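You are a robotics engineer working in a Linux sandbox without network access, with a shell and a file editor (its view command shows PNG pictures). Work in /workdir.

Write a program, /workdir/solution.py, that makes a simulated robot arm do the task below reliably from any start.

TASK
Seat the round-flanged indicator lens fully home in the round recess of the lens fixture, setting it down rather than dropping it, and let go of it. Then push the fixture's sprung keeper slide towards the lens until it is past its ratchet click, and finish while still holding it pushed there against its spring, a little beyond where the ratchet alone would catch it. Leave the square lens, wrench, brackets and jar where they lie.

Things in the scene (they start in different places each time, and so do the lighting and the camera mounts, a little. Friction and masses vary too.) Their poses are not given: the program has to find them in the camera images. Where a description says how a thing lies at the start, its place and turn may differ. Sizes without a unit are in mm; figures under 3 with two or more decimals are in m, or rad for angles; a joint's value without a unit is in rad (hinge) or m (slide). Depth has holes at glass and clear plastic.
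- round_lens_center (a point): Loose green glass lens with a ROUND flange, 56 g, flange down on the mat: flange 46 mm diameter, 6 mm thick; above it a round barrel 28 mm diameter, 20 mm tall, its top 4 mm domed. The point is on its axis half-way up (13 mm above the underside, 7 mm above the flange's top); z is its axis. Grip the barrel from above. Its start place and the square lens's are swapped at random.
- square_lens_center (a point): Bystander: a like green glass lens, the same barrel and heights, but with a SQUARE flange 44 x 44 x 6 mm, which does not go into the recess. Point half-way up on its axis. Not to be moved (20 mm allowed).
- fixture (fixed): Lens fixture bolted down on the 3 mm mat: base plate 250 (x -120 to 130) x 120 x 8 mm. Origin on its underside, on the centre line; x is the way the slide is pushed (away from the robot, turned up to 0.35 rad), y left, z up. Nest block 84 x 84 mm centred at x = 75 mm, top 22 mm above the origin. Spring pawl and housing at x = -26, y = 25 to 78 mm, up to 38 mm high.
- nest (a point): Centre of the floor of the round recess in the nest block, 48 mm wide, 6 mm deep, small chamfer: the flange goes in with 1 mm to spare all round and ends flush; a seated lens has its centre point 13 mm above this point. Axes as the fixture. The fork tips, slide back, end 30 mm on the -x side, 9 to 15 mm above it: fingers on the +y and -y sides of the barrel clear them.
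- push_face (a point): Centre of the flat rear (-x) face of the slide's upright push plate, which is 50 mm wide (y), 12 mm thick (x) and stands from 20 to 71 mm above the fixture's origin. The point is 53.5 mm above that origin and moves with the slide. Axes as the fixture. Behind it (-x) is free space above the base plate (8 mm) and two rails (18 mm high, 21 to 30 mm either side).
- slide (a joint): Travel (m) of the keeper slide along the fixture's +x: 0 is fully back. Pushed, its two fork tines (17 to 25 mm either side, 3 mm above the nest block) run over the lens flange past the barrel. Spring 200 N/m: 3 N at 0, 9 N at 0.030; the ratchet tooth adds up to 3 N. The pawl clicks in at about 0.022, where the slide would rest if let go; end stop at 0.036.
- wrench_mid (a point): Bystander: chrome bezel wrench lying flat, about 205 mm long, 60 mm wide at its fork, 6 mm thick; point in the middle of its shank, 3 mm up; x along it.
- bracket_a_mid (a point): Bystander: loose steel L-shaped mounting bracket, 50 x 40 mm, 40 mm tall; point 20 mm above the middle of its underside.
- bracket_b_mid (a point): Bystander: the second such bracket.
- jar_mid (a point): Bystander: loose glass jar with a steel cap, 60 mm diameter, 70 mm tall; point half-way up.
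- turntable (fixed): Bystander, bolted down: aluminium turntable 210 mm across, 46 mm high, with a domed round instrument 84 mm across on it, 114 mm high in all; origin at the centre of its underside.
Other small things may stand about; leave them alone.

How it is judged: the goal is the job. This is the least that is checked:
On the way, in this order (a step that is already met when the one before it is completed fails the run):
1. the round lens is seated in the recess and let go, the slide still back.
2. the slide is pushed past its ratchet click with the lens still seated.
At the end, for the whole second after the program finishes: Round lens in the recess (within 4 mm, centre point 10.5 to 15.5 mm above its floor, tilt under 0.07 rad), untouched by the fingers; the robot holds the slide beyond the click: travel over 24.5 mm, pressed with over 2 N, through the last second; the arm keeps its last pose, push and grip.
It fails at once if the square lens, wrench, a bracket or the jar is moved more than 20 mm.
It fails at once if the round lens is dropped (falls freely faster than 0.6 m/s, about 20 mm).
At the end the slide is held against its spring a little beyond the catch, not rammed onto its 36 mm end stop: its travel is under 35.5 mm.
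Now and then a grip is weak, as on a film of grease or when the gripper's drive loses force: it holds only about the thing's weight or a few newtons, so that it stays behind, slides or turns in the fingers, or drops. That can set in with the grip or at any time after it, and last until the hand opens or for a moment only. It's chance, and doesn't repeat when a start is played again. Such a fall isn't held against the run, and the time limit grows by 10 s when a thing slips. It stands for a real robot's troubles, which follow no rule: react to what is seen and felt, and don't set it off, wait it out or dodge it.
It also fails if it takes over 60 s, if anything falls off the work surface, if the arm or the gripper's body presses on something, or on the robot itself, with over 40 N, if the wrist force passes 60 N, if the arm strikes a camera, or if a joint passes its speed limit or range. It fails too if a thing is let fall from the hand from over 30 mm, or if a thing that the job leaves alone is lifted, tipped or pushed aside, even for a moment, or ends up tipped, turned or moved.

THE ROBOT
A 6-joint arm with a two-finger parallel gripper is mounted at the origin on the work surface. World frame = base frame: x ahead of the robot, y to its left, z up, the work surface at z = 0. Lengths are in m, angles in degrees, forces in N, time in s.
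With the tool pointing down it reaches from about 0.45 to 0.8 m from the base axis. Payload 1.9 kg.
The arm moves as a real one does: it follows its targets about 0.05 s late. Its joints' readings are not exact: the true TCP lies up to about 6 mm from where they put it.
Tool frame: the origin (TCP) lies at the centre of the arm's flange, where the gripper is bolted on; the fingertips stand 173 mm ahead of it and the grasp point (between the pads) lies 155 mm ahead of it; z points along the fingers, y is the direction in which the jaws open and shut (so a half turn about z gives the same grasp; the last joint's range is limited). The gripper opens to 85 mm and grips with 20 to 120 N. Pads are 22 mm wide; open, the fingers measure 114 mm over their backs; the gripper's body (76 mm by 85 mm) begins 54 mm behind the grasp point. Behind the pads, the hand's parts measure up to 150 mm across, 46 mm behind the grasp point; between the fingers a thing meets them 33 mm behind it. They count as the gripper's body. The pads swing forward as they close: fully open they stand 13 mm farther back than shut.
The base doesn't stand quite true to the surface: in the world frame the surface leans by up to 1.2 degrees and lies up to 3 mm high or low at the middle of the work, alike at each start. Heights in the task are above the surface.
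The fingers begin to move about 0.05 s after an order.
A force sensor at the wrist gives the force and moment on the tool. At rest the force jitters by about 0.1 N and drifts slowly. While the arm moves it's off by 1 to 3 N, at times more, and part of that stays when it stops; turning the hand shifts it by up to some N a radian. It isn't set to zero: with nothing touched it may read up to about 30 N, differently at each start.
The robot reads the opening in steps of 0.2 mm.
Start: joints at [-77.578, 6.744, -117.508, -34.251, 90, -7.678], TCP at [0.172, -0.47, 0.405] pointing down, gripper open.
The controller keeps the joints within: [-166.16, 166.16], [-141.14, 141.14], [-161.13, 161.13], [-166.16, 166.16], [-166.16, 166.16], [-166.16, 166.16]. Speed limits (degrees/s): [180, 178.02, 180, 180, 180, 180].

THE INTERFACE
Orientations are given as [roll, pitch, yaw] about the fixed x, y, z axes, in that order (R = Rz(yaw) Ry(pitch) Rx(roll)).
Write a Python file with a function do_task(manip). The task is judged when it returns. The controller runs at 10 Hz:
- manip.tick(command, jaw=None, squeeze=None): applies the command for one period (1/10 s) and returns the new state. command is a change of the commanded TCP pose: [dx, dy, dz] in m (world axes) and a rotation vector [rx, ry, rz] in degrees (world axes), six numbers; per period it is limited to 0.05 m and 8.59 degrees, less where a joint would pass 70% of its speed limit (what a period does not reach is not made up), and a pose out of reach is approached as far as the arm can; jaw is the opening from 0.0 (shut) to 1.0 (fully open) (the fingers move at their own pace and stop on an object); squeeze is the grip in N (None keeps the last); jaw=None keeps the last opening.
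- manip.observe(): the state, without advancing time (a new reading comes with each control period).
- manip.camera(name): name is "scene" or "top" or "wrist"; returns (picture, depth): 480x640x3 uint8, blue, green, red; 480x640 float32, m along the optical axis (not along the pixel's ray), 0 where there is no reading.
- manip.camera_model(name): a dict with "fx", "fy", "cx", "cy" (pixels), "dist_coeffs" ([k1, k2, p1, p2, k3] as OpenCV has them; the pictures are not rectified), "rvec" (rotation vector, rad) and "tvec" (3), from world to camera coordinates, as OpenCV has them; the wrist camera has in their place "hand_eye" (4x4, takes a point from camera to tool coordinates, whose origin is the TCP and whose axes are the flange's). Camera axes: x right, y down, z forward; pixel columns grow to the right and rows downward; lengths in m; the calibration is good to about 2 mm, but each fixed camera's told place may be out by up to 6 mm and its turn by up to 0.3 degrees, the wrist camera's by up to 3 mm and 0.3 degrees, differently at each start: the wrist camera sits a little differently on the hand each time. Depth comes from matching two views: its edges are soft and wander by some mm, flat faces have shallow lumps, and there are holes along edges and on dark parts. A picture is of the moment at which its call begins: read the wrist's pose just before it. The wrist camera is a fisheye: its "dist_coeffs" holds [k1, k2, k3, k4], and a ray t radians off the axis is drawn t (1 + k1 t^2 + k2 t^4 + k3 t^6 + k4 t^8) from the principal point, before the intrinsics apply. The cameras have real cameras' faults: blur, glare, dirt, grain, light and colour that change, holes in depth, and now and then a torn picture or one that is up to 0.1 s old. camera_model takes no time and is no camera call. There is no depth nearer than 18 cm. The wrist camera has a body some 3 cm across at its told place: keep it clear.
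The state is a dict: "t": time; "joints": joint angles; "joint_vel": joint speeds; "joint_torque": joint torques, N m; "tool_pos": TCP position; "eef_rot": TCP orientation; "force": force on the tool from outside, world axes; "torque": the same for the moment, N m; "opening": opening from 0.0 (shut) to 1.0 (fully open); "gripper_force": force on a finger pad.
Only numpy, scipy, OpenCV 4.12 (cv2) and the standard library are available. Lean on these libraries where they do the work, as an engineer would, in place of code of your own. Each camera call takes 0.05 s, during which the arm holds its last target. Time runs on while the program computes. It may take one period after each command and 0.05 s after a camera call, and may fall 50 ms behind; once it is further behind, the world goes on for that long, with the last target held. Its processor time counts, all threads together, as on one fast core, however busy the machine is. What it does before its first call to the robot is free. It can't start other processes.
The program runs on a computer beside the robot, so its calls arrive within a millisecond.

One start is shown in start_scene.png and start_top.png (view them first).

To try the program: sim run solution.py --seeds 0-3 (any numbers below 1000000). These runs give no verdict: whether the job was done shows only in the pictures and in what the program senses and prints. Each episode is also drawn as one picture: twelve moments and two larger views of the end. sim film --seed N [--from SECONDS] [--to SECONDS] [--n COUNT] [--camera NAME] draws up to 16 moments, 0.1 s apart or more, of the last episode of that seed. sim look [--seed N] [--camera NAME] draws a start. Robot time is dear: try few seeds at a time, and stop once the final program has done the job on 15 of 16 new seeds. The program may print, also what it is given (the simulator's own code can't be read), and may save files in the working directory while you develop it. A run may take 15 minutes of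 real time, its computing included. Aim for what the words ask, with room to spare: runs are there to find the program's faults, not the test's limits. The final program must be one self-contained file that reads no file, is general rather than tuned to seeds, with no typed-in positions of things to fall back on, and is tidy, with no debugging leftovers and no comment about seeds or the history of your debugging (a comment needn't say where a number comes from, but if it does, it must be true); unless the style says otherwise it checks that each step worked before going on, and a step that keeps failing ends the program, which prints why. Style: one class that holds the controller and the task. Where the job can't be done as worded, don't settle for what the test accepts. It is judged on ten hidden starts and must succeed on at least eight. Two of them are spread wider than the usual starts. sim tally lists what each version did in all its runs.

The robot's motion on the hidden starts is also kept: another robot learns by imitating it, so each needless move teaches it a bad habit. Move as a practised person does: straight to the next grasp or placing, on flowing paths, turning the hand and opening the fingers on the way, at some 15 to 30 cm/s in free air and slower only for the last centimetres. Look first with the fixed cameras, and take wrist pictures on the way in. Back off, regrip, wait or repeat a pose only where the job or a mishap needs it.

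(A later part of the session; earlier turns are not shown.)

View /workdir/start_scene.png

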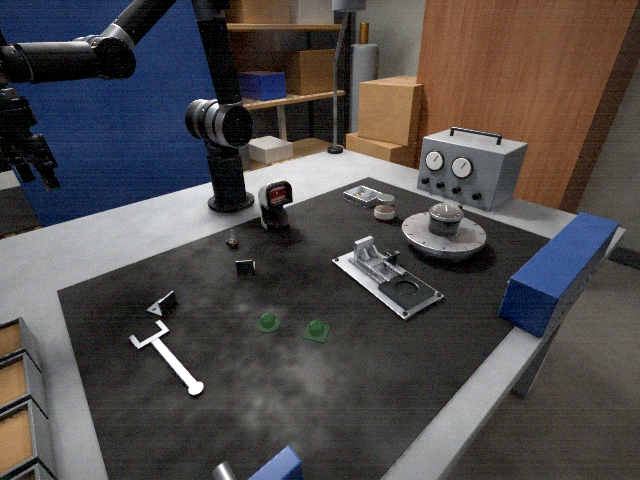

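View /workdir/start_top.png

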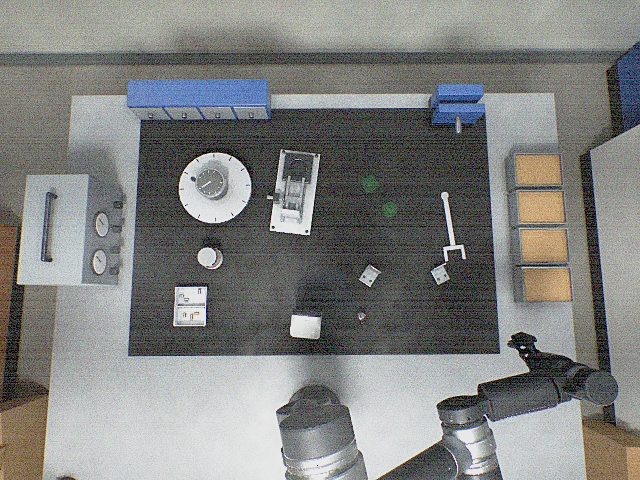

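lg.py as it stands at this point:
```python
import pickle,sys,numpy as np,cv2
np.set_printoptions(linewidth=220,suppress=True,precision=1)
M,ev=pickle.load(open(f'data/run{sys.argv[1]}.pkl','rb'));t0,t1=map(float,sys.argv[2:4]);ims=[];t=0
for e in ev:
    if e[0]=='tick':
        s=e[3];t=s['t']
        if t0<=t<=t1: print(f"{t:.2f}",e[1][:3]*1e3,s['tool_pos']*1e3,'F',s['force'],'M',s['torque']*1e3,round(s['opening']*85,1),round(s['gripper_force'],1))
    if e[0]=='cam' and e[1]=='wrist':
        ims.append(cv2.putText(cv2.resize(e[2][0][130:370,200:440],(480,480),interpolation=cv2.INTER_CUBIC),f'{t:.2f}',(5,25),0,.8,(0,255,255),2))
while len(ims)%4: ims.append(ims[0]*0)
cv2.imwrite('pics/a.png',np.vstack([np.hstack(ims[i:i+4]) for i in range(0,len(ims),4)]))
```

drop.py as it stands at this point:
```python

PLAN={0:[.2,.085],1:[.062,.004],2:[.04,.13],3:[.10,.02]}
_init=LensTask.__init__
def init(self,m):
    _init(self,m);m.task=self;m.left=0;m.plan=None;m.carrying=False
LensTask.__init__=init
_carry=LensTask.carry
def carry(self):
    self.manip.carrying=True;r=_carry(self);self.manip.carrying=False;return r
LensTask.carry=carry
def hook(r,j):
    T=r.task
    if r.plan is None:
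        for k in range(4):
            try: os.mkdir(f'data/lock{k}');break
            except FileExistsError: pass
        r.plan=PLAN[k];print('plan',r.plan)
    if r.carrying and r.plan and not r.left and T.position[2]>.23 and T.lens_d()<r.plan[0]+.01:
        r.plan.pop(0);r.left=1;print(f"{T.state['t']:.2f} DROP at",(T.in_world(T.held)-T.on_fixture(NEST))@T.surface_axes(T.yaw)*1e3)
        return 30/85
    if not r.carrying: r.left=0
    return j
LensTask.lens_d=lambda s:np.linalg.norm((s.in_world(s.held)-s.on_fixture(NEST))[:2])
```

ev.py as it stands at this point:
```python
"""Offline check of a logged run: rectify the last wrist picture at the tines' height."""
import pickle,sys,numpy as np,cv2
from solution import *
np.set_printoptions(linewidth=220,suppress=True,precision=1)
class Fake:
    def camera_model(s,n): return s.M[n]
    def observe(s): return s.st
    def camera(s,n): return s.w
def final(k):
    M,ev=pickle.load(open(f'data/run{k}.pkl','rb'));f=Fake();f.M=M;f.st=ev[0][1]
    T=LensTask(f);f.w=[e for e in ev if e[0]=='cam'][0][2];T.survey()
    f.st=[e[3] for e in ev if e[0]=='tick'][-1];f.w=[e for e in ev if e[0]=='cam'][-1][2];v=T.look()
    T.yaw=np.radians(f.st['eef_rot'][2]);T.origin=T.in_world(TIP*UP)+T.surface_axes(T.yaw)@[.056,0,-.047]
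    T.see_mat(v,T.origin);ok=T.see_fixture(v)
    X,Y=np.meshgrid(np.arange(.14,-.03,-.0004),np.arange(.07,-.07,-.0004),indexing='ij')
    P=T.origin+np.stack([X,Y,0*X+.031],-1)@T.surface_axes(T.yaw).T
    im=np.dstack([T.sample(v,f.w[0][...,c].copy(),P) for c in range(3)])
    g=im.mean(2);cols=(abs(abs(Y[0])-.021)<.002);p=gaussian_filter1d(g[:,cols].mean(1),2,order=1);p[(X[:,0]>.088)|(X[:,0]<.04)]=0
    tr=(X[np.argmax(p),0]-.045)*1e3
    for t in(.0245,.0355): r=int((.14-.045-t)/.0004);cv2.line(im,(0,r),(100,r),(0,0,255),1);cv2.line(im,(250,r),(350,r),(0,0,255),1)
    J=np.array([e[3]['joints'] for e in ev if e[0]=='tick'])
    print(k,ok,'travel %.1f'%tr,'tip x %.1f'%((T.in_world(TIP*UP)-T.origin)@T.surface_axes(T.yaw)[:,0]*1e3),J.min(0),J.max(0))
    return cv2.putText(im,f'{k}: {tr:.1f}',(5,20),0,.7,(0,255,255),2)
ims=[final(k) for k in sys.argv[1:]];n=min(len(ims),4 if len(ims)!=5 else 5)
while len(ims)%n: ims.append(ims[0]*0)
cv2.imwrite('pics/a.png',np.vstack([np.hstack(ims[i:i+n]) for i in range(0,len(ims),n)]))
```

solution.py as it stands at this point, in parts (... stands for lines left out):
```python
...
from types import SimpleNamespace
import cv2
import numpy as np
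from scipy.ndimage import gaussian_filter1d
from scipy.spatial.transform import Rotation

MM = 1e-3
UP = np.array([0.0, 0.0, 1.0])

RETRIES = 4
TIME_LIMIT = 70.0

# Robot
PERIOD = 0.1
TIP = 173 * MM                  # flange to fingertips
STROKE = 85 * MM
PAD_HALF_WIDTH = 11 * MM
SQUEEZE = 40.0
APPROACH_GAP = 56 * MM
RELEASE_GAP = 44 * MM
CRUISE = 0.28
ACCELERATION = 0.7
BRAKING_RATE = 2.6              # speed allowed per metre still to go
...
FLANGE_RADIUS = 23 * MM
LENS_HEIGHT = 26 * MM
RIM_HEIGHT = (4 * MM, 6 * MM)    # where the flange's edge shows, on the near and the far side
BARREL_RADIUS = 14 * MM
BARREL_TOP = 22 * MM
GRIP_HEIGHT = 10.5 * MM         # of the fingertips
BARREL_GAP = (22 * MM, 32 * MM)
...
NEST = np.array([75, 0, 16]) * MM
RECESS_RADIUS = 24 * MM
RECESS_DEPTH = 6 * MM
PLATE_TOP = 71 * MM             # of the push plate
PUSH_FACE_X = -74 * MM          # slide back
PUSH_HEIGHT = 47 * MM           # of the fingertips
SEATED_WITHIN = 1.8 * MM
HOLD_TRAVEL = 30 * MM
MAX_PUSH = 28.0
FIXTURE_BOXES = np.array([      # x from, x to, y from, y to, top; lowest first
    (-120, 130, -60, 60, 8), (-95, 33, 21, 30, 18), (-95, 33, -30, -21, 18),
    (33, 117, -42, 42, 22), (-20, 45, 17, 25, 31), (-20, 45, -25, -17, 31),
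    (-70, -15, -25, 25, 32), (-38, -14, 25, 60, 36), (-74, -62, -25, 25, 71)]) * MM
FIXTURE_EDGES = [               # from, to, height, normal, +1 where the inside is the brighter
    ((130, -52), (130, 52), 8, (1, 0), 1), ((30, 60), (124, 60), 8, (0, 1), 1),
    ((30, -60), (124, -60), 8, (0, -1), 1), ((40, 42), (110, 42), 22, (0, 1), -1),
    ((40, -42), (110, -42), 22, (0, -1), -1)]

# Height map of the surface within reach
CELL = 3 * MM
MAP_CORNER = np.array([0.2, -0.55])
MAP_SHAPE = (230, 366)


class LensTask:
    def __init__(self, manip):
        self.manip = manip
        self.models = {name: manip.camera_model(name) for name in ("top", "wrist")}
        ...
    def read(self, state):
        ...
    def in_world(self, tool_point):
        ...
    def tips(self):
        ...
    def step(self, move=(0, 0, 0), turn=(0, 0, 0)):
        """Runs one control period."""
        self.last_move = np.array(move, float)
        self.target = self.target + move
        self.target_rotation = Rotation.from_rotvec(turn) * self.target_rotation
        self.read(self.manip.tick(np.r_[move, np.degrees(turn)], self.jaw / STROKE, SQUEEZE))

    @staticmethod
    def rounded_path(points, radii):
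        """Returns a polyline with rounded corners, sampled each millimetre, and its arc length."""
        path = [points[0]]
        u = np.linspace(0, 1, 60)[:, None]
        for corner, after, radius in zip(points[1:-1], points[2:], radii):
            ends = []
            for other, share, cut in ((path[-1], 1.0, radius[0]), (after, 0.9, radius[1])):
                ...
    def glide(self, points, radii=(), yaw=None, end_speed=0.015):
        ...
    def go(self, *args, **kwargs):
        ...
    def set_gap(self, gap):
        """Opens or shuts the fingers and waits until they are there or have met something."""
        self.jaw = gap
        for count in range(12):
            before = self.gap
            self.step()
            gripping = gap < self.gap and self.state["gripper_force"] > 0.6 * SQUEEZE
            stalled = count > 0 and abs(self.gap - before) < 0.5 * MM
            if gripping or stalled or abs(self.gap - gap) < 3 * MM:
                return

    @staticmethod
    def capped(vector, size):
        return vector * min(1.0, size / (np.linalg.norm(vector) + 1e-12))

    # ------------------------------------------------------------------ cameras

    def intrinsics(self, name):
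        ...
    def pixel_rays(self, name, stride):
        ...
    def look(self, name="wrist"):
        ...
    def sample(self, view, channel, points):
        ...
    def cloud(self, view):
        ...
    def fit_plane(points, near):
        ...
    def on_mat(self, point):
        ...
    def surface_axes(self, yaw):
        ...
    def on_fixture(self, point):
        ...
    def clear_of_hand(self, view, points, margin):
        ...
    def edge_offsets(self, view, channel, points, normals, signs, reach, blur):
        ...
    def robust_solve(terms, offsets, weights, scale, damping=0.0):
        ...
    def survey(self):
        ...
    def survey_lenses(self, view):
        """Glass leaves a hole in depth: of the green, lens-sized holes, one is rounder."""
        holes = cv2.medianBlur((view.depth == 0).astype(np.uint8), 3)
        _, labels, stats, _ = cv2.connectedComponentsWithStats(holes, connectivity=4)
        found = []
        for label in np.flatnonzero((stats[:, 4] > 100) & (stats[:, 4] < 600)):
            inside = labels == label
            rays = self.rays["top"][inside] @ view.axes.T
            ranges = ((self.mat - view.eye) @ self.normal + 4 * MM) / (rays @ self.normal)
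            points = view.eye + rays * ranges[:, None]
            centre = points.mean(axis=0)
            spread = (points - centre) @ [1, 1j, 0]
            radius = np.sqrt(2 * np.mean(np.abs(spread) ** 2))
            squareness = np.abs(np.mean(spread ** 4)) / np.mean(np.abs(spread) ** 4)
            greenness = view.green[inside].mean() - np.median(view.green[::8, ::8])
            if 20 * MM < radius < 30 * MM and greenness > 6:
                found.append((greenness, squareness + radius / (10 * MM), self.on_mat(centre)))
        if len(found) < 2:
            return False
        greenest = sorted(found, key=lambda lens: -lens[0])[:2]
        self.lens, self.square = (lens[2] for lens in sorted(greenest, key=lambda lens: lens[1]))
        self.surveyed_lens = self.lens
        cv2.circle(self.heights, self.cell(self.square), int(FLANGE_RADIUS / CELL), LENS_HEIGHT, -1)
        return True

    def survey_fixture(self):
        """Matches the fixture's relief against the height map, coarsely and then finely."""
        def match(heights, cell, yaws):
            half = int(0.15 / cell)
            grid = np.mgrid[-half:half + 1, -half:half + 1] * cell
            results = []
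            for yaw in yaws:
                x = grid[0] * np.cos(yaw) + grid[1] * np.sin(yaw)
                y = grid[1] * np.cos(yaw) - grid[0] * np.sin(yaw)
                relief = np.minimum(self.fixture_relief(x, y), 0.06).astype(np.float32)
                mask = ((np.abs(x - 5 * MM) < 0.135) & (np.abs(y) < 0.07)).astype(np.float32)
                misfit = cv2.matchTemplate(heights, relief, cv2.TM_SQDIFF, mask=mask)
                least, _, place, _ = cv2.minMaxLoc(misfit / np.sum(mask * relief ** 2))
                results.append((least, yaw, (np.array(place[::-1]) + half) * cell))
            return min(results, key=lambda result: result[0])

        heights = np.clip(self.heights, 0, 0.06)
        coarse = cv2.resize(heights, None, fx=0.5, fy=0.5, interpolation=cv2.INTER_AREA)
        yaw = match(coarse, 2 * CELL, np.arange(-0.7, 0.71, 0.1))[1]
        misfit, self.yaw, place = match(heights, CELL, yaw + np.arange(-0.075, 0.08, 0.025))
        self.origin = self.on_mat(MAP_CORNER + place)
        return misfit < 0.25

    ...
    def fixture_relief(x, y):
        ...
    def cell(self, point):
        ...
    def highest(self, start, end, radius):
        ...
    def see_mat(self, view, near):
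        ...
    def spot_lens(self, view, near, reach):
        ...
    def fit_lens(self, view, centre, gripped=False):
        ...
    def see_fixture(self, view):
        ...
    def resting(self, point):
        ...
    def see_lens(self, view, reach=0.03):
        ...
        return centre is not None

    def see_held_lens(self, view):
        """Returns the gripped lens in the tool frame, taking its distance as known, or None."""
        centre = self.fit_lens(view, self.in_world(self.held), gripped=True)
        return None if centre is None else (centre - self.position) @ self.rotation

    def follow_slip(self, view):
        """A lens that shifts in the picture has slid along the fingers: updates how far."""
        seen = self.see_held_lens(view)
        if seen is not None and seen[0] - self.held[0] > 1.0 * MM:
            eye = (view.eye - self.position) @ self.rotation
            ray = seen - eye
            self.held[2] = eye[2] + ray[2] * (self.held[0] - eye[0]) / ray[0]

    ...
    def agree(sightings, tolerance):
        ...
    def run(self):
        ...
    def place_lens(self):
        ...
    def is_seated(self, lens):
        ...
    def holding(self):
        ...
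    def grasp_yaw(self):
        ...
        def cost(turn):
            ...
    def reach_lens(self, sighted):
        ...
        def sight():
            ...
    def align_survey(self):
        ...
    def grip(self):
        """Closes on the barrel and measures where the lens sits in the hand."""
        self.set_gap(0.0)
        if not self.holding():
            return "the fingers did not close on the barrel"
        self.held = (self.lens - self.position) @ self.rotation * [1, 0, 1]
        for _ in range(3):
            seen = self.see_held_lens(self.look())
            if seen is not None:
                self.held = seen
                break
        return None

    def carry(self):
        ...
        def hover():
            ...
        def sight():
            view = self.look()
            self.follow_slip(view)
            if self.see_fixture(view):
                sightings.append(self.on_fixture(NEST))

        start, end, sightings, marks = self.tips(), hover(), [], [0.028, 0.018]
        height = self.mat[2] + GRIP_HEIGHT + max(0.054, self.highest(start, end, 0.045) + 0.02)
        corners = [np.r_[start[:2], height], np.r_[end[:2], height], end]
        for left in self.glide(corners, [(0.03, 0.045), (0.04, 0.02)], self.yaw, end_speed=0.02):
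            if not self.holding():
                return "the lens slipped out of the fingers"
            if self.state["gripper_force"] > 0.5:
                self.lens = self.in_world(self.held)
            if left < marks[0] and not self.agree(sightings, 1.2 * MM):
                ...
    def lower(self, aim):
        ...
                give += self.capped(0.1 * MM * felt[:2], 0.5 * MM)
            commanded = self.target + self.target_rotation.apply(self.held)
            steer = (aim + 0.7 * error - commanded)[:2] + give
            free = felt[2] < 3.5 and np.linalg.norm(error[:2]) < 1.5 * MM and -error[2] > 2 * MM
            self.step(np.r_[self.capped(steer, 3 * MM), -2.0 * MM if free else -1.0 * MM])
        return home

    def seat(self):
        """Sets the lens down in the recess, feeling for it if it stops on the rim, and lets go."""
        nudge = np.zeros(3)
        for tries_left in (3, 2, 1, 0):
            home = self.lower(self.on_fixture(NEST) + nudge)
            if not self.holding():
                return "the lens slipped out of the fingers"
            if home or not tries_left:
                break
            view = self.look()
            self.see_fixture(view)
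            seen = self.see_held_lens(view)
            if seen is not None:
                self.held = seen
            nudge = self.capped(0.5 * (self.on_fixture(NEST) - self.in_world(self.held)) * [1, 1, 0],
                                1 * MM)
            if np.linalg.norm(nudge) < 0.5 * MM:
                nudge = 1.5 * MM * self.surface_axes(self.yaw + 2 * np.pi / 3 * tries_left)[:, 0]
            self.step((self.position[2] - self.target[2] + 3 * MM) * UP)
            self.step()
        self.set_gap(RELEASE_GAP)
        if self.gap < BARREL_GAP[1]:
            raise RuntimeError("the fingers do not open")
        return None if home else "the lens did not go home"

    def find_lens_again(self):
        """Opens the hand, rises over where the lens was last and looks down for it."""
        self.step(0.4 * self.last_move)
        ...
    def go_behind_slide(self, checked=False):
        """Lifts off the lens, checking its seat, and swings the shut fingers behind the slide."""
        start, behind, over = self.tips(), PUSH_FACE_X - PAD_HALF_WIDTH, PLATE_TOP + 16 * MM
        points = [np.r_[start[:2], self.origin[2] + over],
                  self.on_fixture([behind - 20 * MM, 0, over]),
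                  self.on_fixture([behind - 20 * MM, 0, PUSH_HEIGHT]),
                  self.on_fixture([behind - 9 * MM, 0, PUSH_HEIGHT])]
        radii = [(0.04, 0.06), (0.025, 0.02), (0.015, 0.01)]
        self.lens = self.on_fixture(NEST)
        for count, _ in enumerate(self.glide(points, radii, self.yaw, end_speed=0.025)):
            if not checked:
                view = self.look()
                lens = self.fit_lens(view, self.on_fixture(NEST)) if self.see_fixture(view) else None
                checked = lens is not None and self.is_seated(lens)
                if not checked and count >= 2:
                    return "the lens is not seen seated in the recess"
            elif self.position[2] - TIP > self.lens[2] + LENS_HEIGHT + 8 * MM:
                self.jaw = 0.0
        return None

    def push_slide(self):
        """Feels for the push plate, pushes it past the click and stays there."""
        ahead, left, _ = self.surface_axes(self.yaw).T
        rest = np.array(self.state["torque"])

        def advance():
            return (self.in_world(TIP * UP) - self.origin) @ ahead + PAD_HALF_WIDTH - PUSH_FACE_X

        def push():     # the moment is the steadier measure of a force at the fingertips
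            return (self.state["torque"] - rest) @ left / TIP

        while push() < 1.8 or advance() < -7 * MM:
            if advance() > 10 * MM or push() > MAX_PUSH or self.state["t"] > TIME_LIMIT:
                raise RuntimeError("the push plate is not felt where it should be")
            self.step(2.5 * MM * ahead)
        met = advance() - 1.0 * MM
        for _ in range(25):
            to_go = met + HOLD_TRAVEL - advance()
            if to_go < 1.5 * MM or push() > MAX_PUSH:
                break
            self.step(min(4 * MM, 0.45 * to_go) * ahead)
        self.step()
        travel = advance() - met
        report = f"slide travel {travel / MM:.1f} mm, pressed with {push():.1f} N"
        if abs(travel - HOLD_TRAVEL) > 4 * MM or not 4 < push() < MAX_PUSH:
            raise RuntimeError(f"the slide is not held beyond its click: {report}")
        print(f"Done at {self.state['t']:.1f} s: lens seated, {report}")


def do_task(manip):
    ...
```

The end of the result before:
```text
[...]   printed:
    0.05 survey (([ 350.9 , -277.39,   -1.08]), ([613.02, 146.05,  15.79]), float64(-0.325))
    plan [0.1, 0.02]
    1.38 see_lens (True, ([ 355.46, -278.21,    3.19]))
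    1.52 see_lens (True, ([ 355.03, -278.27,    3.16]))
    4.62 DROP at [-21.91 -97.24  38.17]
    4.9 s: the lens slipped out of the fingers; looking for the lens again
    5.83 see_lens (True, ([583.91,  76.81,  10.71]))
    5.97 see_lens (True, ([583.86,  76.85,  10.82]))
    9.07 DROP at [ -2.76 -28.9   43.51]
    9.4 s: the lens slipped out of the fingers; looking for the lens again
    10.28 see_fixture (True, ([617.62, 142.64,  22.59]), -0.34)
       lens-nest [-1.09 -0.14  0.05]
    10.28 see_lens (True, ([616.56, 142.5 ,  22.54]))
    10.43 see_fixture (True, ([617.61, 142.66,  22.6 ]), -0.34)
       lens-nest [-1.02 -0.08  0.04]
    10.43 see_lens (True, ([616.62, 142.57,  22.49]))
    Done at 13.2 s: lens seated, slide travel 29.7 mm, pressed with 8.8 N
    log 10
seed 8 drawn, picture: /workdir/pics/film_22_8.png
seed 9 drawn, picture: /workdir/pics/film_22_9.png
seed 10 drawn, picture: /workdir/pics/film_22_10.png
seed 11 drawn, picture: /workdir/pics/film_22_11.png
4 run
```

```bash
cd /workdir; python3 lg.py 11 4.6 8 | cut -c1-150; cp pics/a.png pics/b.png; python3 lg.py 12 4.4 6.5| cut -c1-150; cp pics/a.png pics/c.png;  python3 ev.py 9 10 11 12
```

View /workdir/pics/b.png

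View /workdir/pics/film_22_8.png

View /workdir/pics/a.png

```text
4.63 [ 7.1 25.6  0. ] [543.9  68.5 245.8] F [-4.   1.1 -4.3] M [ -34.5 -110.4   34.8] 25.6 39.4
4.73 [ 6.1 22.   0. ] [550.6  92.4 245.8] F [-3.3 -0.7 -5.5] M [-12.4 -96.6  32.9] 25.6 39.4
4.83 [ 5.1 18.3 -0.1] [556.3 112.5 245.8] F [-3.6  0.3 -4. ] M [-23.4 -99.9  23.1] 29.7 0.0
4.93 [ 4.  14.4 -1.6] [561.  128.8 245.4] F [-4.2  0.8 -3.6] M [ -25.4 -114.9   35. ] 24.1 0.0
5.03 [ 2.9 10.3 -3.5] [564.5 141.4 242.4] F [-2.9 -0.2 -4.3] M [-25.2 -90.9  40.6] 9.3 0.0
5.13 [ 1.1  4.1 -1.4] [566.3 149.  238.1] F [-4.1  0.4 -3.9] M [ -10.6 -119.1   36.9] 0.0 0.0
5.23 [-1.  -1.1  6.7] [566.2 150.5 237.9] F [-3.4 -0.2 -5. ] M [-64.4 -97.9  20.9] 5.9 0.0
5.33 [-5.5 -5.9  6.2] [563.8 149.  246.7] F [-2.7  0.4 -4.1] M [   0.7 -132.2   36.4] 20.7 0.0
5.43 [-8.7 -9.3  2.6] [555.9 141.5 252.5] F [-3.   0.8 -4.3] M [-30.7 -84.2  25. ] 35.6 0.0
5.53 [-13.7 -14.7   0.3] [544.5 129.2 253.8] F [-3.6  0.6 -2.5] M [ -24.6 -127.2   30.3] 50.4 0.0
5.63 [-12.1 -12.9   0. ] [530.9 114.8 253. ] F [-3.9  0.  -4.2] M [-61.9 -72.4  12.4] 56.0 0.0
5.73 [ -9.4 -10.    0. ] [520.  103.1 252.8] F [-3.4 -1.2 -4. ] M [-60.  -82.4  41.1] 56.0 0.0
5.83 [-6.9 -7.4  0. ] [512.1  94.3 252.9] F [-3.8  0.2 -4.3] M [-58.1 -85.   22.5] 56.0 0.0
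5.93 [-6.6 -7.1  0. ] [505.7  87.  253.2] F [-3.8  0.5 -3.5] M [ -47.9 -107.6   30.3] 56.0 0.0
6.03 [0. 0. 0.] [501.9  82.7 253. ] F [-4.1  0.1 -4.2] M [-66.7 -53.4  26. ] 56.0 0.0
6.18 [0. 0. 0.] [502.   82.7 253.2] F [-3.8  0.4 -4.1] M [ -37.6 -110.9   37.4] 56.0 0.0
6.33 [0. 0. 0.] [502.   82.7 253.4] F [-3.9  0.4 -4.2] M [ -40.  -100.7   40.3] 56.0 0.0
6.48 [ 6.9  1.3 -0.1] [505.8  82.8 255.3] F [-3.5  0.4 -3.8] M [-19.8 -58.3  41.2] 56.0 0.0
6.58 [12.4  2.3 -0.6] [516.5  83.1 255.5] F [-4.3  0.8 -4.7] M [-37.7 -66.9  50.3] 56.0 0.0
6.68 [12.2  2.2 -1.3] [529.8  84.2 254.7] F [-3.9  0.9 -4.9] M [-46.4 -91.2  35.3] 56.0 0.0
6.78 [12.1  2.2 -2.3] [542.1  86.1 252.9] F [-3.3 -0.2 -5. ] M [-49.1 -58.   42.7] 56.0 0.0
6.88 [11.8  2.2 -3.9] [554.1  88.1 249.9] F [-3.1 -0.3 -4.1] M [-65.9 -62.7  51.1] 56.0 0.0
6.98 [10.5  1.9 -6.3] [565.3  90.1 245. ] F [-3.5 -0.1 -3.1] M [-68.8 -75.8  69.5] 56.0 0.0
7.08 [ 6.8  1.2 -9. ] [574.   91.7 236.6] F [-2.4 -0.9 -4.5] M [-65.5 -92.1  61.4] 56.0 0.0
7.18 [ 1.9  0.3 -8.3] [577.9  92.6 226.4] F [-2.5 -1.  -4. ] M [-58.2 -87.9  51.1] 56.0 0.0
7.28 [ 0.   0.  -6.3] [578.1  93.6 218.2] F [-3.1 -0.9 -4.6] M [-53.6 -47.6  61.8] 56.0 0.0
7.38 [ 0.  0. -5.] [578.   94.6 213.1] F [-3.  -0.9 -3.8] M [-60.9 -60.3  50.3] 56.0 0.0
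7.48 [ 0.   0.  -3.9] [577.9  95.3 208.8] F [-3.4 -0.6 -4.1] M [-70.1 -61.8  56.9] 56.0 0.0
7.58 [ 0.   0.  -2.9] [577.7  95.7 205.3] F [-3.3 -0.4 -4.1] M [-59.  -50.9  50.2] 56.0 0.0
7.68 [0. 0. 0.] [577.6  95.9 203.4] F [-3.2 -0.4 -4.4] M [-57.7 -62.8  49.3] 50.1 0.0
7.78 [0. 0. 0.] [577.6  95.9 203.5] F [-3.4 -3.4  0.6] M [-726.     1.8   71.9] 35.6 22.1
7.88 [0. 0. 0.] [578.1  95.6 204.8] F [-2.4 -9.5  6.4] M [-1600.   -266.7     0.6] 25.3 45.8
4.42 [17.7 21.7  0. ] [552.1   9.7 244.8] F [5.  0.6 3.6] M [ 14.6  63.6 -43.4] 25.6 39.4
4.53 [17.7 21.7  0. ] [569.7  31.4 244.8] F [4.1 1.  3.3] M [ 33.3  56.1 -56.9] 25.6 39.4
4.62 [17.7 21.8  0. ] [587.4  53.2 244.9] F [5.3 0.6 4.9] M [ 23.5  74.7 -32.1] 29.7 0.0
4.72 [17.7 21.8  0. ] [605.2  75.  245. ] F [4.7 0.7 3. ] M [ 37.6  70.5 -37.1] 24.1 0.0
4.83 [17.7 21.7  0. ] [622.9  96.8 245.1] F [5.4 1.2 5.5] M [ 48.7  75.8 -25.9] 9.3 0.0
4.92 [7.1 8.7 0. ] [635.9 113.1 245.4] F [5.4 2.3 4.9] M [ 93.9  12.9 -44.5] 0.0 0.0
5.03 [-1.9 -2.3  6.1] [637.9 116.5 245.7] F [ 4.8 -0.1  3.2] M [  0.8  55.5 -44. ] 5.9 0.0
5.12 [-5.6 -7.   3.8] [633.4 112.8 250.4] F [4.4 1.4 4.7] M [ 66.5  40.5 -52.9] 20.7 0.0
5.22 [ -9.8 -12.2   1.6] [625.1 102.4 253.3] F [5.8 1.5 4.6] M [ 54.4  53.4 -33.4] 35.6 0.0
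5.33 [-14.1 -17.6   0. ] [613.1  87.  254.2] F [4.1 1.8 4.6] M [ 53.3  37.4 -47.4] 50.4 0.0
5.42 [-11.7 -14.6   0. ] [599.4  70.  253.5] F [ 4.4 -0.4  4.2] M [ 37.3  77.2 -43.2] 56.0 0.0
5.53 [ -9.2 -11.5   0. ] [589.   56.7 253.6] F [4.7 0.1 3.7] M [  8.   86.9 -49.8] 56.0 0.0
5.62 [-6.9 -8.6  0. ] [581.2  46.7 253.7] F [4.8 0.8 4.8] M [ 22.7  81.  -54.8] 56.0 0.0
5.72 [-7.5 -9.4  0. ] [574.4  37.8 253.8] F [4.6 1.2 3.9] M [ 51.   48.8 -44.2] 56.0 0.0
5.83 [0. 0. 0.] [570.1  32.5 253.5] F [4.3 0.7 4.2] M [ -0.6 122.3 -47. ] 56.0 0.0
5.97 [0. 0. 0.] [570.1  32.4 253.7] F [5.  0.8 4.4] M [ 40.4  66.8 -38.5] 56.0 0.0
6.12 [ 4.9  5.  -0.2] [573.1  33.  255.7] F [ 4.4 -0.1  5. ] M [  7.5  85.3 -48.2] 56.0 0.0
6.22 [ 9.7  9.8 -2.2] [581.3  39.5 255.5] F [3.8 0.8 5.2] M [  7.8  79.1 -55.4] 56.0 0.0
6.33 [11.4 11.6 -8.4] [592.6  50.5 251.1] F [5.3 2.  4.6] M [ 37.3  72.4 -57.5] 56.0 0.0
6.42 [  6.    6.  -12.6] [601.8  60.1 239.1] F [5.1 1.  4.7] M [ 67.8  44.3 -48.8] 56.0 0.0
9 True travel 29.8 tip x -53.6 [ -77.3    6.4 -126.7  -71.8   90.   -17.2] [ -4.7  49.5 -87.7 -34.3  90.   10.2]
10 True travel 29.8 tip x -53.0 [ -77.4    5.3 -139.6  -91.8   89.9  -37. ] [  16.4   46.1 -100.3  -34.4   90.    38. ]
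11 True travel 29.0 tip x -56.0 [ -77.4    3.9 -147.9  -88.7   89.6  -41. ] [   8.7   44.4 -111.   -34.3   90.    22.7]
12 True travel 31.0 tip x -53.8 [ -77.4    1.1 -139.9  -91.9   90.   -43.7] [  9.   54.9 -80.3 -34.3  90.   -1.7]
```

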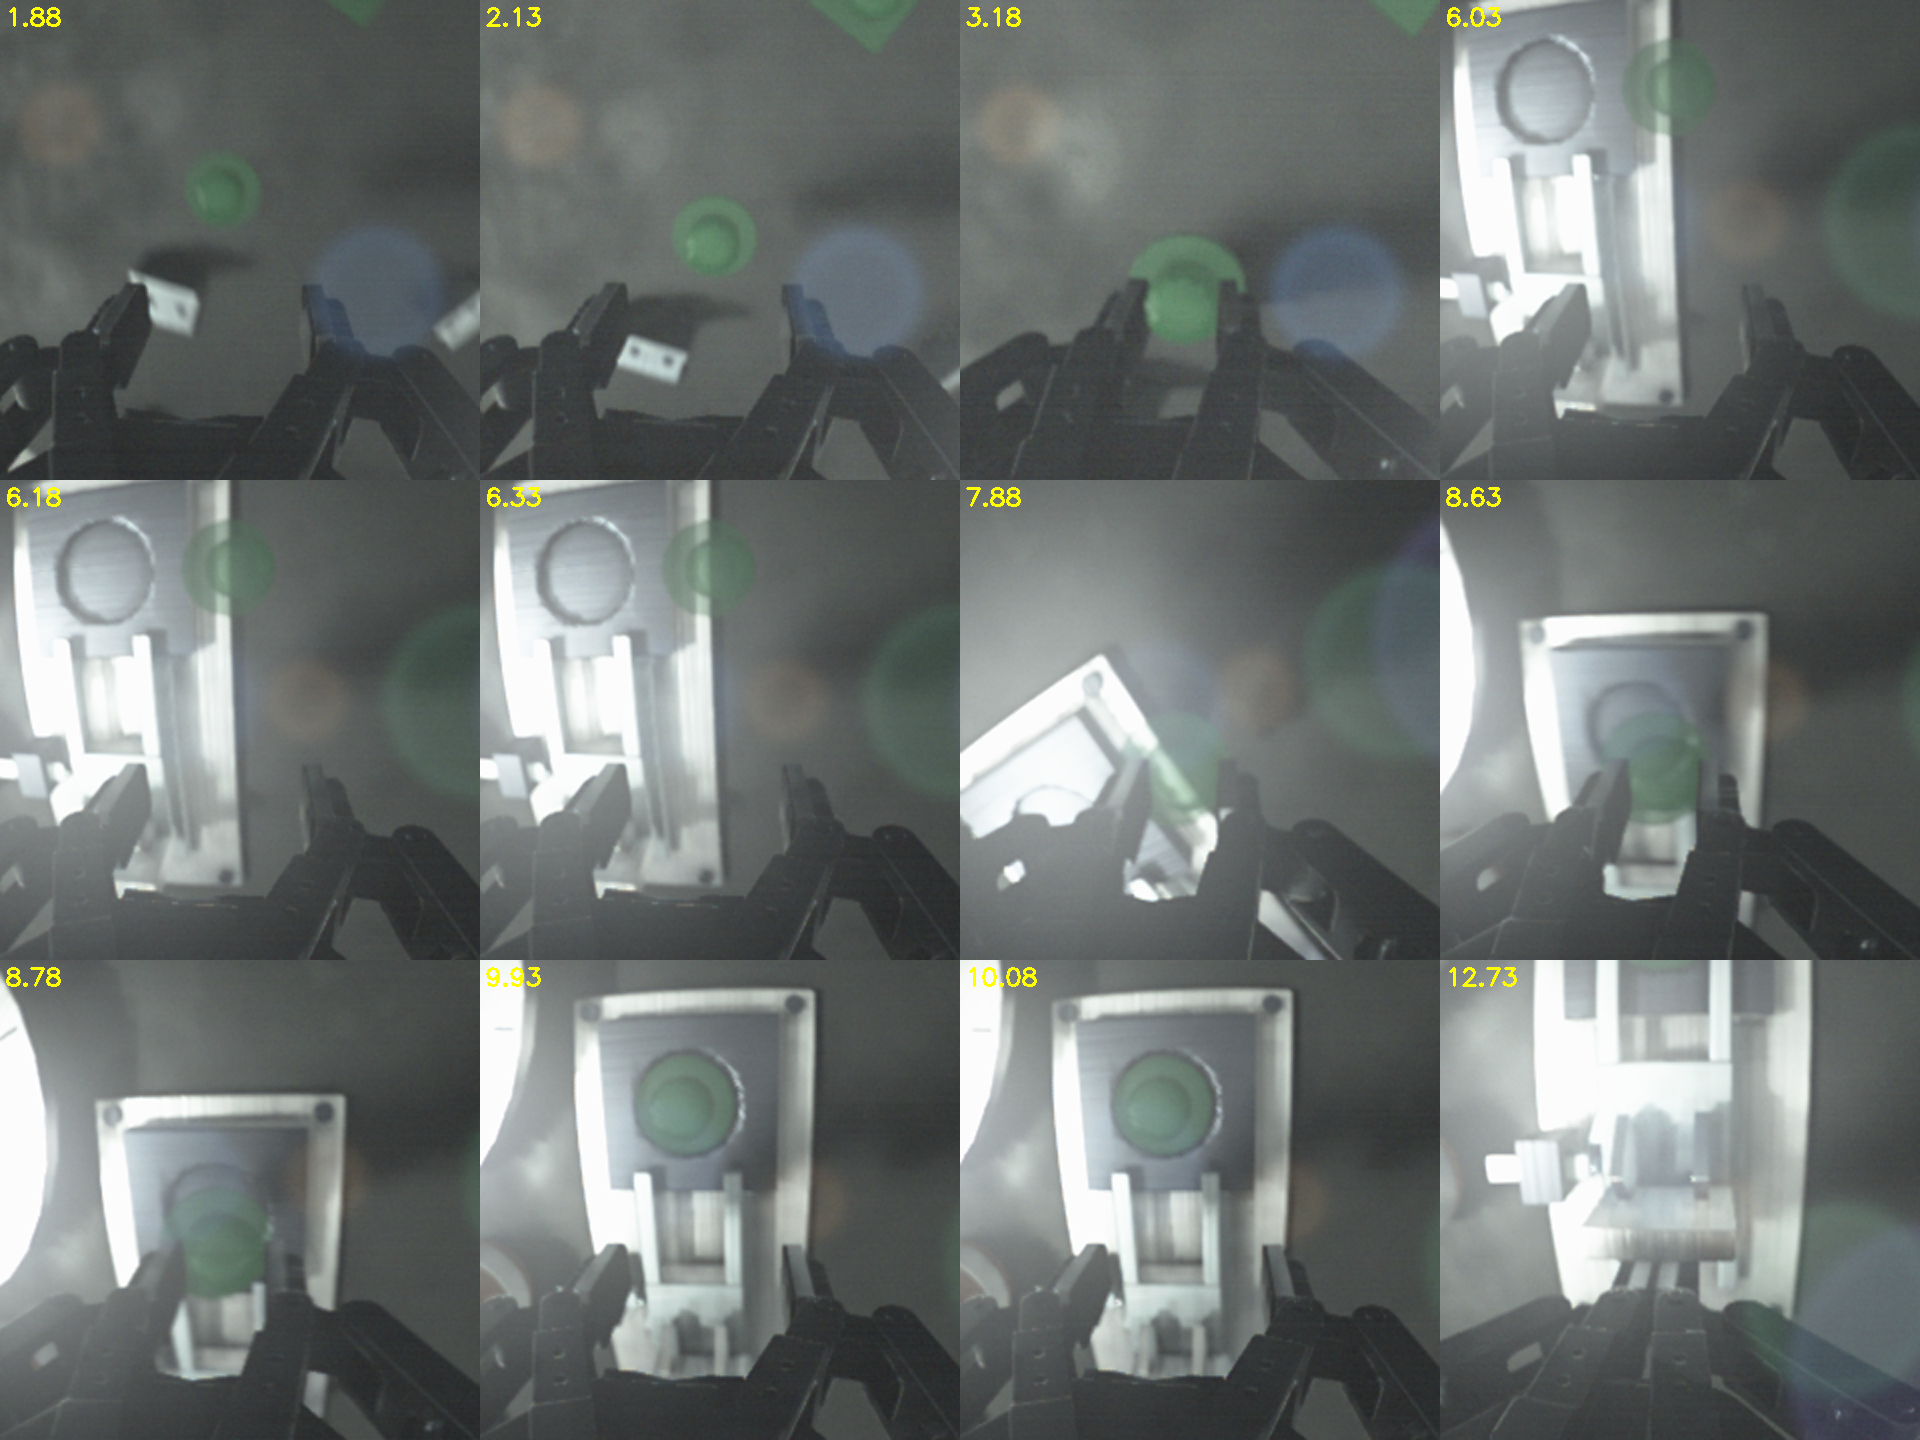

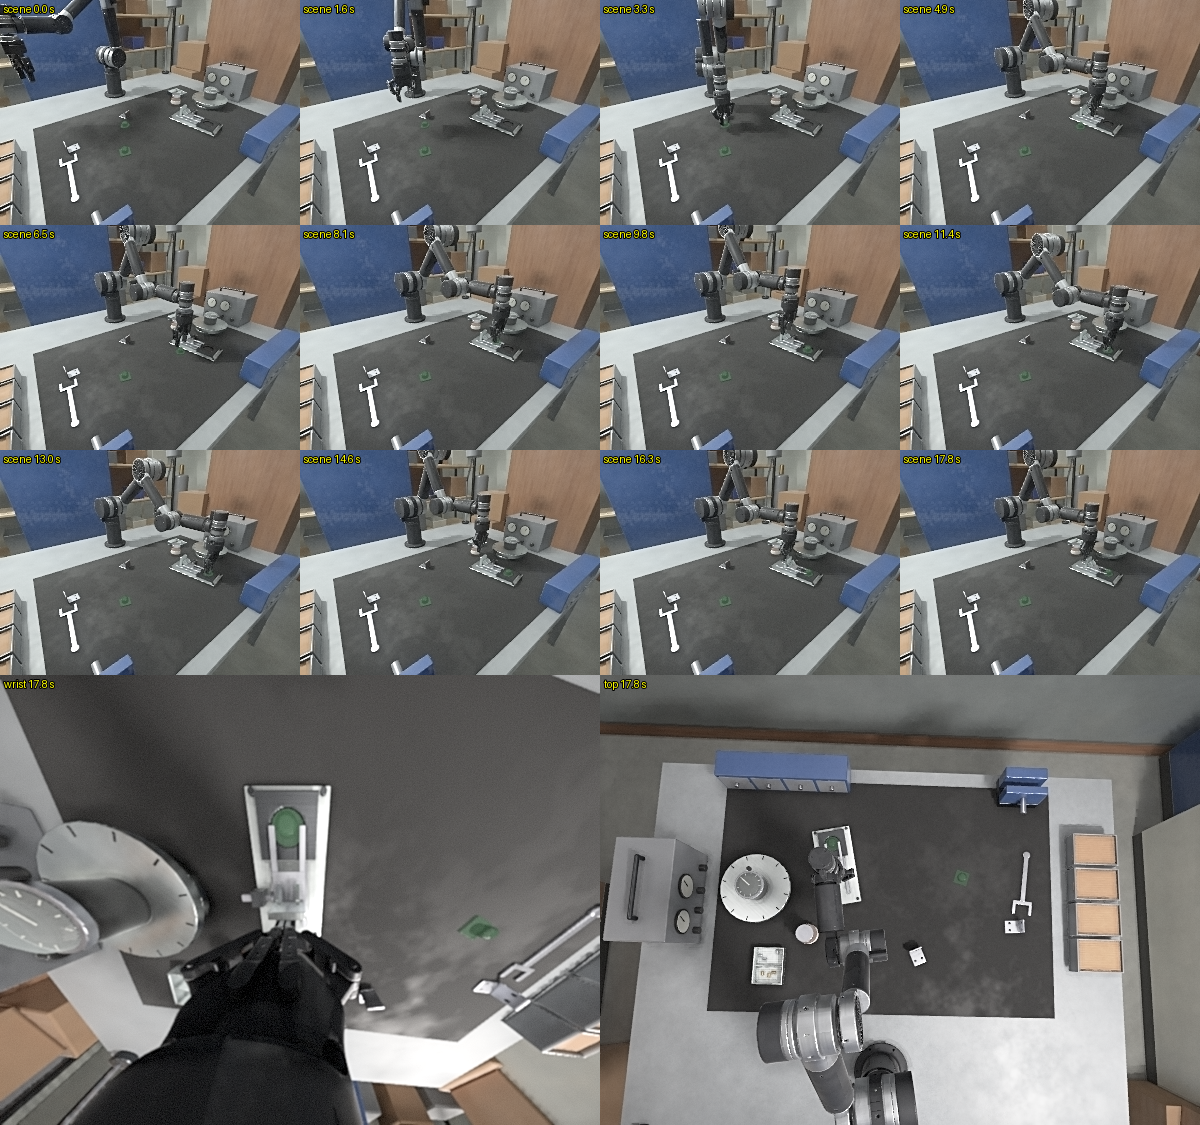

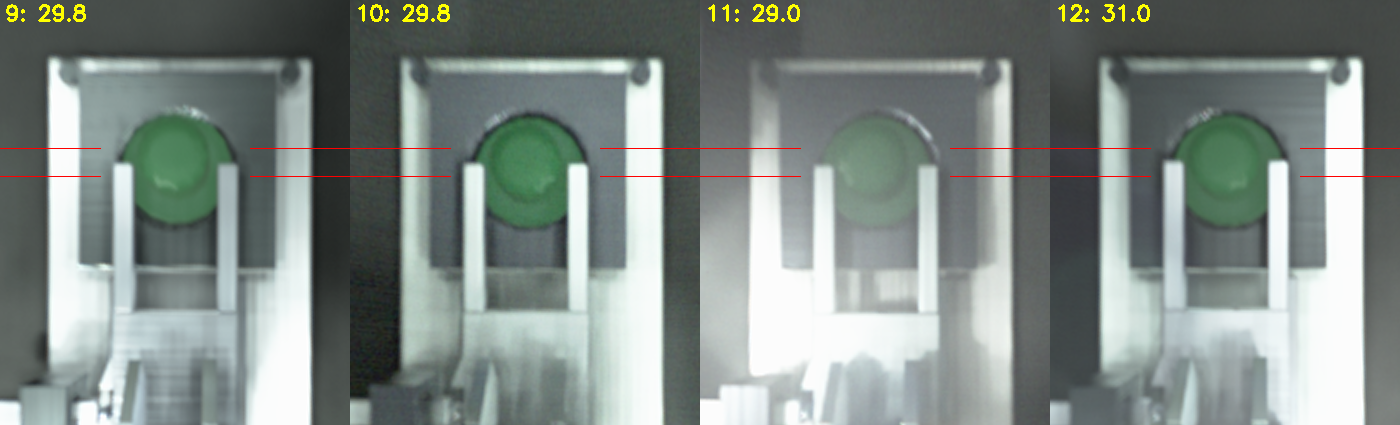

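```bash
cd /workdir; python3 - <<'E'
s=open('solution.py').read()
def rep(a,b):
    global s
    assert a in s,a
    s=s.replace(a,b)
rep("MAP_CORNER = np.array([0.2, -0.55])\nMAP_SHAPE = (230, 366)","MAP_CORNER = np.array([0.18, -0.55])\nMAP_SHAPE = (250, 366)")
rep("""        holes = cv2.medianBlur((view.depth == 0).astype(np.uint8), 3)
""","""        green = view.green - np.median(view.green[::8, ::8])
        holes = (view.depth == 0) & (cv2.GaussianBlur(green, (0, 0), 3) > 2)
        holes = cv2.medianBlur(holes.astype(np.uint8), 3)
""")
rep("greenness = view.green[inside].mean() - np.median(view.green[::8, ::8])","greenness = green[inside].mean()")
rep("seen[0] - self.held[0] > 1.0 * MM","seen[0] - self.held[0] > 0.7 * MM")
rep("""            if self.state["gripper_force"] > 0.5:
                self.lens = self.in_world(self.held)
""","""            if self.state["gripper_force"] > 0.5:       # where it would land if it fell now
                self.lens = self.in_world(self.held) + 1.5 * self.last_move
""")
rep("""        self.set_gap(0.0)
        if not self.holding():
""","""        self.set_gap(0.0)
        if self.holding() and self.state["gripper_force"] < 0.25 * SQUEEZE:
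            self.set_gap(RELEASE_GAP)       # the grip feels slack: take it anew
            self.set_gap(0.0)
        if not self.holding():
""")
a=s.index("    def seat(");b=s.index("        self.set_gap(RELEASE_GAP)\n        if self.gap <")
s=s[:a]+'''    def seat(self):
        """Sets the lens down in the recess, feeling for it if it stops on the rim, and lets go."""
        nudge = np.zeros(3)
        for tries_left in (3, 2, 1, 0):
            home = self.lower(self.on_fixture(NEST) + nudge)
            if not self.holding():
                return "the lens slipped out of the fingers"
            if home or not tries_left:
                break
            view = self.look()
            self.see_fixture(view)
            nest, seen = self.on_fixture(NEST), self.see_held_lens(view)
            if seen is not None:
                home = abs(self.in_world(self.after_slip(view, seen))[2] - nest[2]) < 2 * MM
                if home:
                    break
                self.held = seen
            nudge = self.capped(0.5 * (nest - self.in_world(self.held)) * [1, 1, 0], 1 * MM)
            if np.linalg.norm(nudge) < 0.5 * MM:
                nudge = 2 * MM * self.surface_axes(self.yaw + 2 * np.pi / 3 * tries_left)[:, 0]
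            self.step((self.position[2] - self.target[2] + 3 * MM) * UP)
            self.step()
'''+s[b:]
a=s.index("    def follow_slip(");b=s.index("    @staticmethod\n    def agree")
s=s[:a]+'''    def after_slip(self, view, seen):
        """Returns self.held, moved down the fingers as far as the lens's sighting shows it slid."""
        if seen is None or seen[0] - self.held[0] < 0.7 * MM:
            return self.held
        eye = (view.eye - self.position) @ self.rotation
        ray = seen - eye
        return np.r_[self.held[:2], eye[2] + ray[2] * (self.held[0] - eye[0]) / ray[0]]

'''+s[b:]
rep("self.follow_slip(view)","self.held = self.after_slip(view, self.see_held_lens(view))")
a=s.index("        self.lens = self.on_fixture(NEST)\n        for count");b=s.index("    def push_slide")
s=s[:a]+'''        self.lens, astray = self.on_fixture(NEST), False
        for count, _ in enumerate(self.glide(points, radii, self.yaw, end_speed=0.025)):
            if not checked:
                view = self.look()
                lens = self.fit_lens(view, self.on_fixture(NEST)) if self.see_fixture(view) else None
                if lens is not None:
                    astray = not self.is_seated(lens)
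                checked = count >= 2 or (lens is not None and not astray)
                if checked and astray:
                    return "the lens lies askew on the recess"
            elif self.position[2] - TIP > self.lens[2] + LENS_HEIGHT + 8 * MM:
                self.jaw = 0.0
        return None

'''+s[b:]
a=s.index("        while push() < 1.8");b=s.index("        self.step()\n        travel")
s=s[:a]+'''        met = None      # the advance at which the plate was met
        for _ in range(40):
            if push() < 1.8:
                met = None
            elif met is None:
                met = advance() - 1.0 * MM
            if push() > MAX_PUSH or abs(advance() if met is None else met) > 14 * MM:
                break
            to_go = np.inf if met is None else met + HOLD_TRAVEL - advance()
            if to_go < 1.5 * MM:
                break
            self.step((2.5 * MM if met is None else min(4 * MM, 0.45 * to_go)) * ahead)
        if met is None:
            raise RuntimeError("the push plate is not felt where it should be")
'''+s[b:]
rep("TIME_LIMIT = 70.0\n","")
open('solution.py','w').write(s)
d=open('drop.py').read()
open('drop1.py','w').write(d.replace("PLAN={0:[.2,.085],1:[.062,.004],2:[.04,.13],3:[.10,.02]}","PLAN={0:[.062],1:[.075],2:[.062],3:[.07]}"))
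E
cat > t3.py <<'E'
import pickle,glob,numpy as np
src=open('solution.py').read().replace("        if len(found) < 2:","        print([(round(float(f[0])),round(float(f[1]),2)) for f in found],end=' ')\n        if len(found) < 2:").replace("        return misfit < 0.25","        print(round(misfit,3),end=' ');return misfit < 0.25")
exec(src)
class Fake:
    def camera_model(s,n): return s.M[n]
    def observe(s): return s.st
    def camera(s,n): return s.w
for k in range(len(glob.glob('data/run*'))):
    M,ev=pickle.load(open(f'data/run{k}.pkl','rb'));f=Fake();f.M=M;f.st=ev[0][1]
    T=LensTask(f);f.w=[e for e in ev if e[0]=='cam'][0][2];T.survey();print(k,T.lens.round(3),T.origin.round(3),round(T.yaw,3),round(T.grasp_yaw()-T.yaw,2),round(T.highest(T.lens,T.on_fixture(NEST),.045),3))
E
python3 t3.py
rm -rf data/lock*; cat solution.py tail.py drop1.py > dev.py; sim run dev.py --seeds 9-9 | sed 's/array//g;s/np\.//g'
```

```text
[(30, 2.38), (32, 2.92)] 0.088 0 [ 0.676 -0.189  0.001] [0.564 0.089 0.002] 0.325 0.0 0.029
[(25, 2.38), (25, 2.92)] 0.077 1 [ 0.607 -0.186  0.003] [0.486 0.119 0.003] -0.35 0.0 0.029
[(20, 2.37), (20, 2.86)] 0.087 2 [ 0.685 -0.222  0.004] [0.504 0.119 0.002] 0.05 0.0 0.029
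[(20, 2.34), (19, 2.88)] 0.092 3 [ 0.615 -0.128  0.005] [0.558 0.14  0.005] -0.3 0.0 0.03
[(35, 2.33), (34, 2.96)] 0.083 4 [ 0.581 -0.187 -0.003] [ 0.513  0.005 -0.003] -0.325 0.0 0.03
[(22, 2.89), (24, 2.32)] 0.101 5 [ 0.509 -0.255 -0.002] [ 0.591  0.116 -0.001] -0.175 0.0 0.029
[(30, 2.95), (30, 2.34)] 0.089 6 [ 0.485 -0.273  0.003] [0.555 0.059 0.002] -0.1 0.0 0.029
[(31, 2.39), (31, 2.91)] 0.093 7 [ 0.567 -0.295 -0.002] [ 0.603  0.02  -0.002] -0.2 0.0 0.029
[(25, 2.38), (25, 2.92)] 0.077 8 [ 0.607 -0.186  0.003] [0.486 0.119 0.003] -0.35 0.0 0.029
[(24, 2.34), (24, 2.9)] 0.083 9 [ 0.547 -0.214 -0.005] [ 0.615 -0.001 -0.003] -0.25 0.0 0.03
[(23, 2.92), (18, 2.34)] 0.093 10 [ 0.351 -0.277 -0.001] [ 0.543  0.17  -0.   ] -0.325 0.0 0.029
[(31, 2.94), (30, 2.33)] 0.095 11 [ 0.48  -0.174  0.002] [0.498 0.146 0.003] 0.175 0.0 0.029
[(25, 2.95), (26, 2.34)] 0.101 12 [ 0.425 -0.151  0.001] [0.612 0.158 0.002] 0.2 0.0 0.031
seed 9: ran (16.44 s, 0.09 s of it while the program computed)
  peaks (forces smoothed over 0.04 s; joint_speed as a share of its limit): {'wrist_N': 18.29, 'joint_speed': 0.47}
  printed:
    0.00 survey (([ 479.85, -173.58,    2.46]), ([574.73, 159.05,  19.39]), float64(0.175))
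    plan [0.062]
    1.84 see_lens (True, ([ 475.93, -178.09,    6.32]))
    2.09 see_lens (True, ([ 474.88, -177.99,    6.19]))
    3.14 see_held_lens [  0.62   1.67 183.17]
    4.69 DROP at [-27.02 -60.03  38.9 ]
    5.0 s: the lens slipped out of the fingers; looking for the lens again
    5.89 see_fixture (True, ([566.52, 156.79,  23.98]), 0.18)
    5.89 see_lens (True, ([579.46,  98.96,  23.79]))
    6.04 see_fixture (True, ([566.51, 156.91,  23.87]), 0.182)
    6.04 see_lens (True, ([576.96,  96.46,  19.66]))
    6.19 see_fixture (False, ([566.53, 156.91,  23.79]), 0.182)
    6.19 see_lens (True, ([576.96,  96.46,  19.72]))
    7.74 see_held_lens [  4.74  -1.63 184.72]
    8.49 see_held_lens [  4.03  -1.06 184.71]
    8.49 see_fixture (True, ([565.66, 156.74,  23.73]), 0.177)
    8.64 see_held_lens [  4.08  -1.3  184.71]
    8.64 see_fixture (True, ([567.04, 157.2 ,  23.7 ]), 0.18)
    8.79 see_held_lens [  4.26  -1.14 184.72]
    8.79 see_fixture (True, ([566.91, 157.22,  23.75]), 0.181)
    9.14 lower (False_, ([ 0.37, -0.15, 10.27]))
    9.14 see_fixture (True, ([566.81, 157.08,  22.75]), 0.183)
    9.14 see_held_lens [  5.52  -1.24 184.72]
    9.99 lower (False_, ([ 1.31,  0.68, 11.28]))
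    9.99 see_fixture (True, ([566.86, 157.15,  23.73]), 0.184)
    9.99 see_held_lens [  5.21  -1.08 184.71]
    10.54 lower (False_, ([ 0.07,  0.25, 10.44]))
    10.54 see_fixture (True, ([566.74, 156.98,  22.61]), 0.184)
    10.54 see_held_lens [  5.3   -1.14 184.71]
    11.19 lower (False_, ([ 0.6 ,  1.99, 11.47]))
    11.4 s: the lens did not go home; looking for the lens again
    12.29 see_fixture (True, ([566.7 , 156.73,  23.91]), 0.184)
       lens-nest [ 0.8  -0.46 -0.  ]
    12.29 see_lens (True, ([567.5 , 156.27,  23.92]))
    12.44 see_fixture (True, ([566.72, 156.74,  23.87]), 0.184)
       lens-nest [ 0.82 -0.54  0.04]
    12.44 see_lens (True, ([567.55, 156.2 ,  23.85]))
    Done at 15.1 s: lens seated, slide travel 29.6 mm, pressed with 9.0 N
    log 13
seed 9 drawn, picture: /workdir/pics/film_23_9.png
1 run
```

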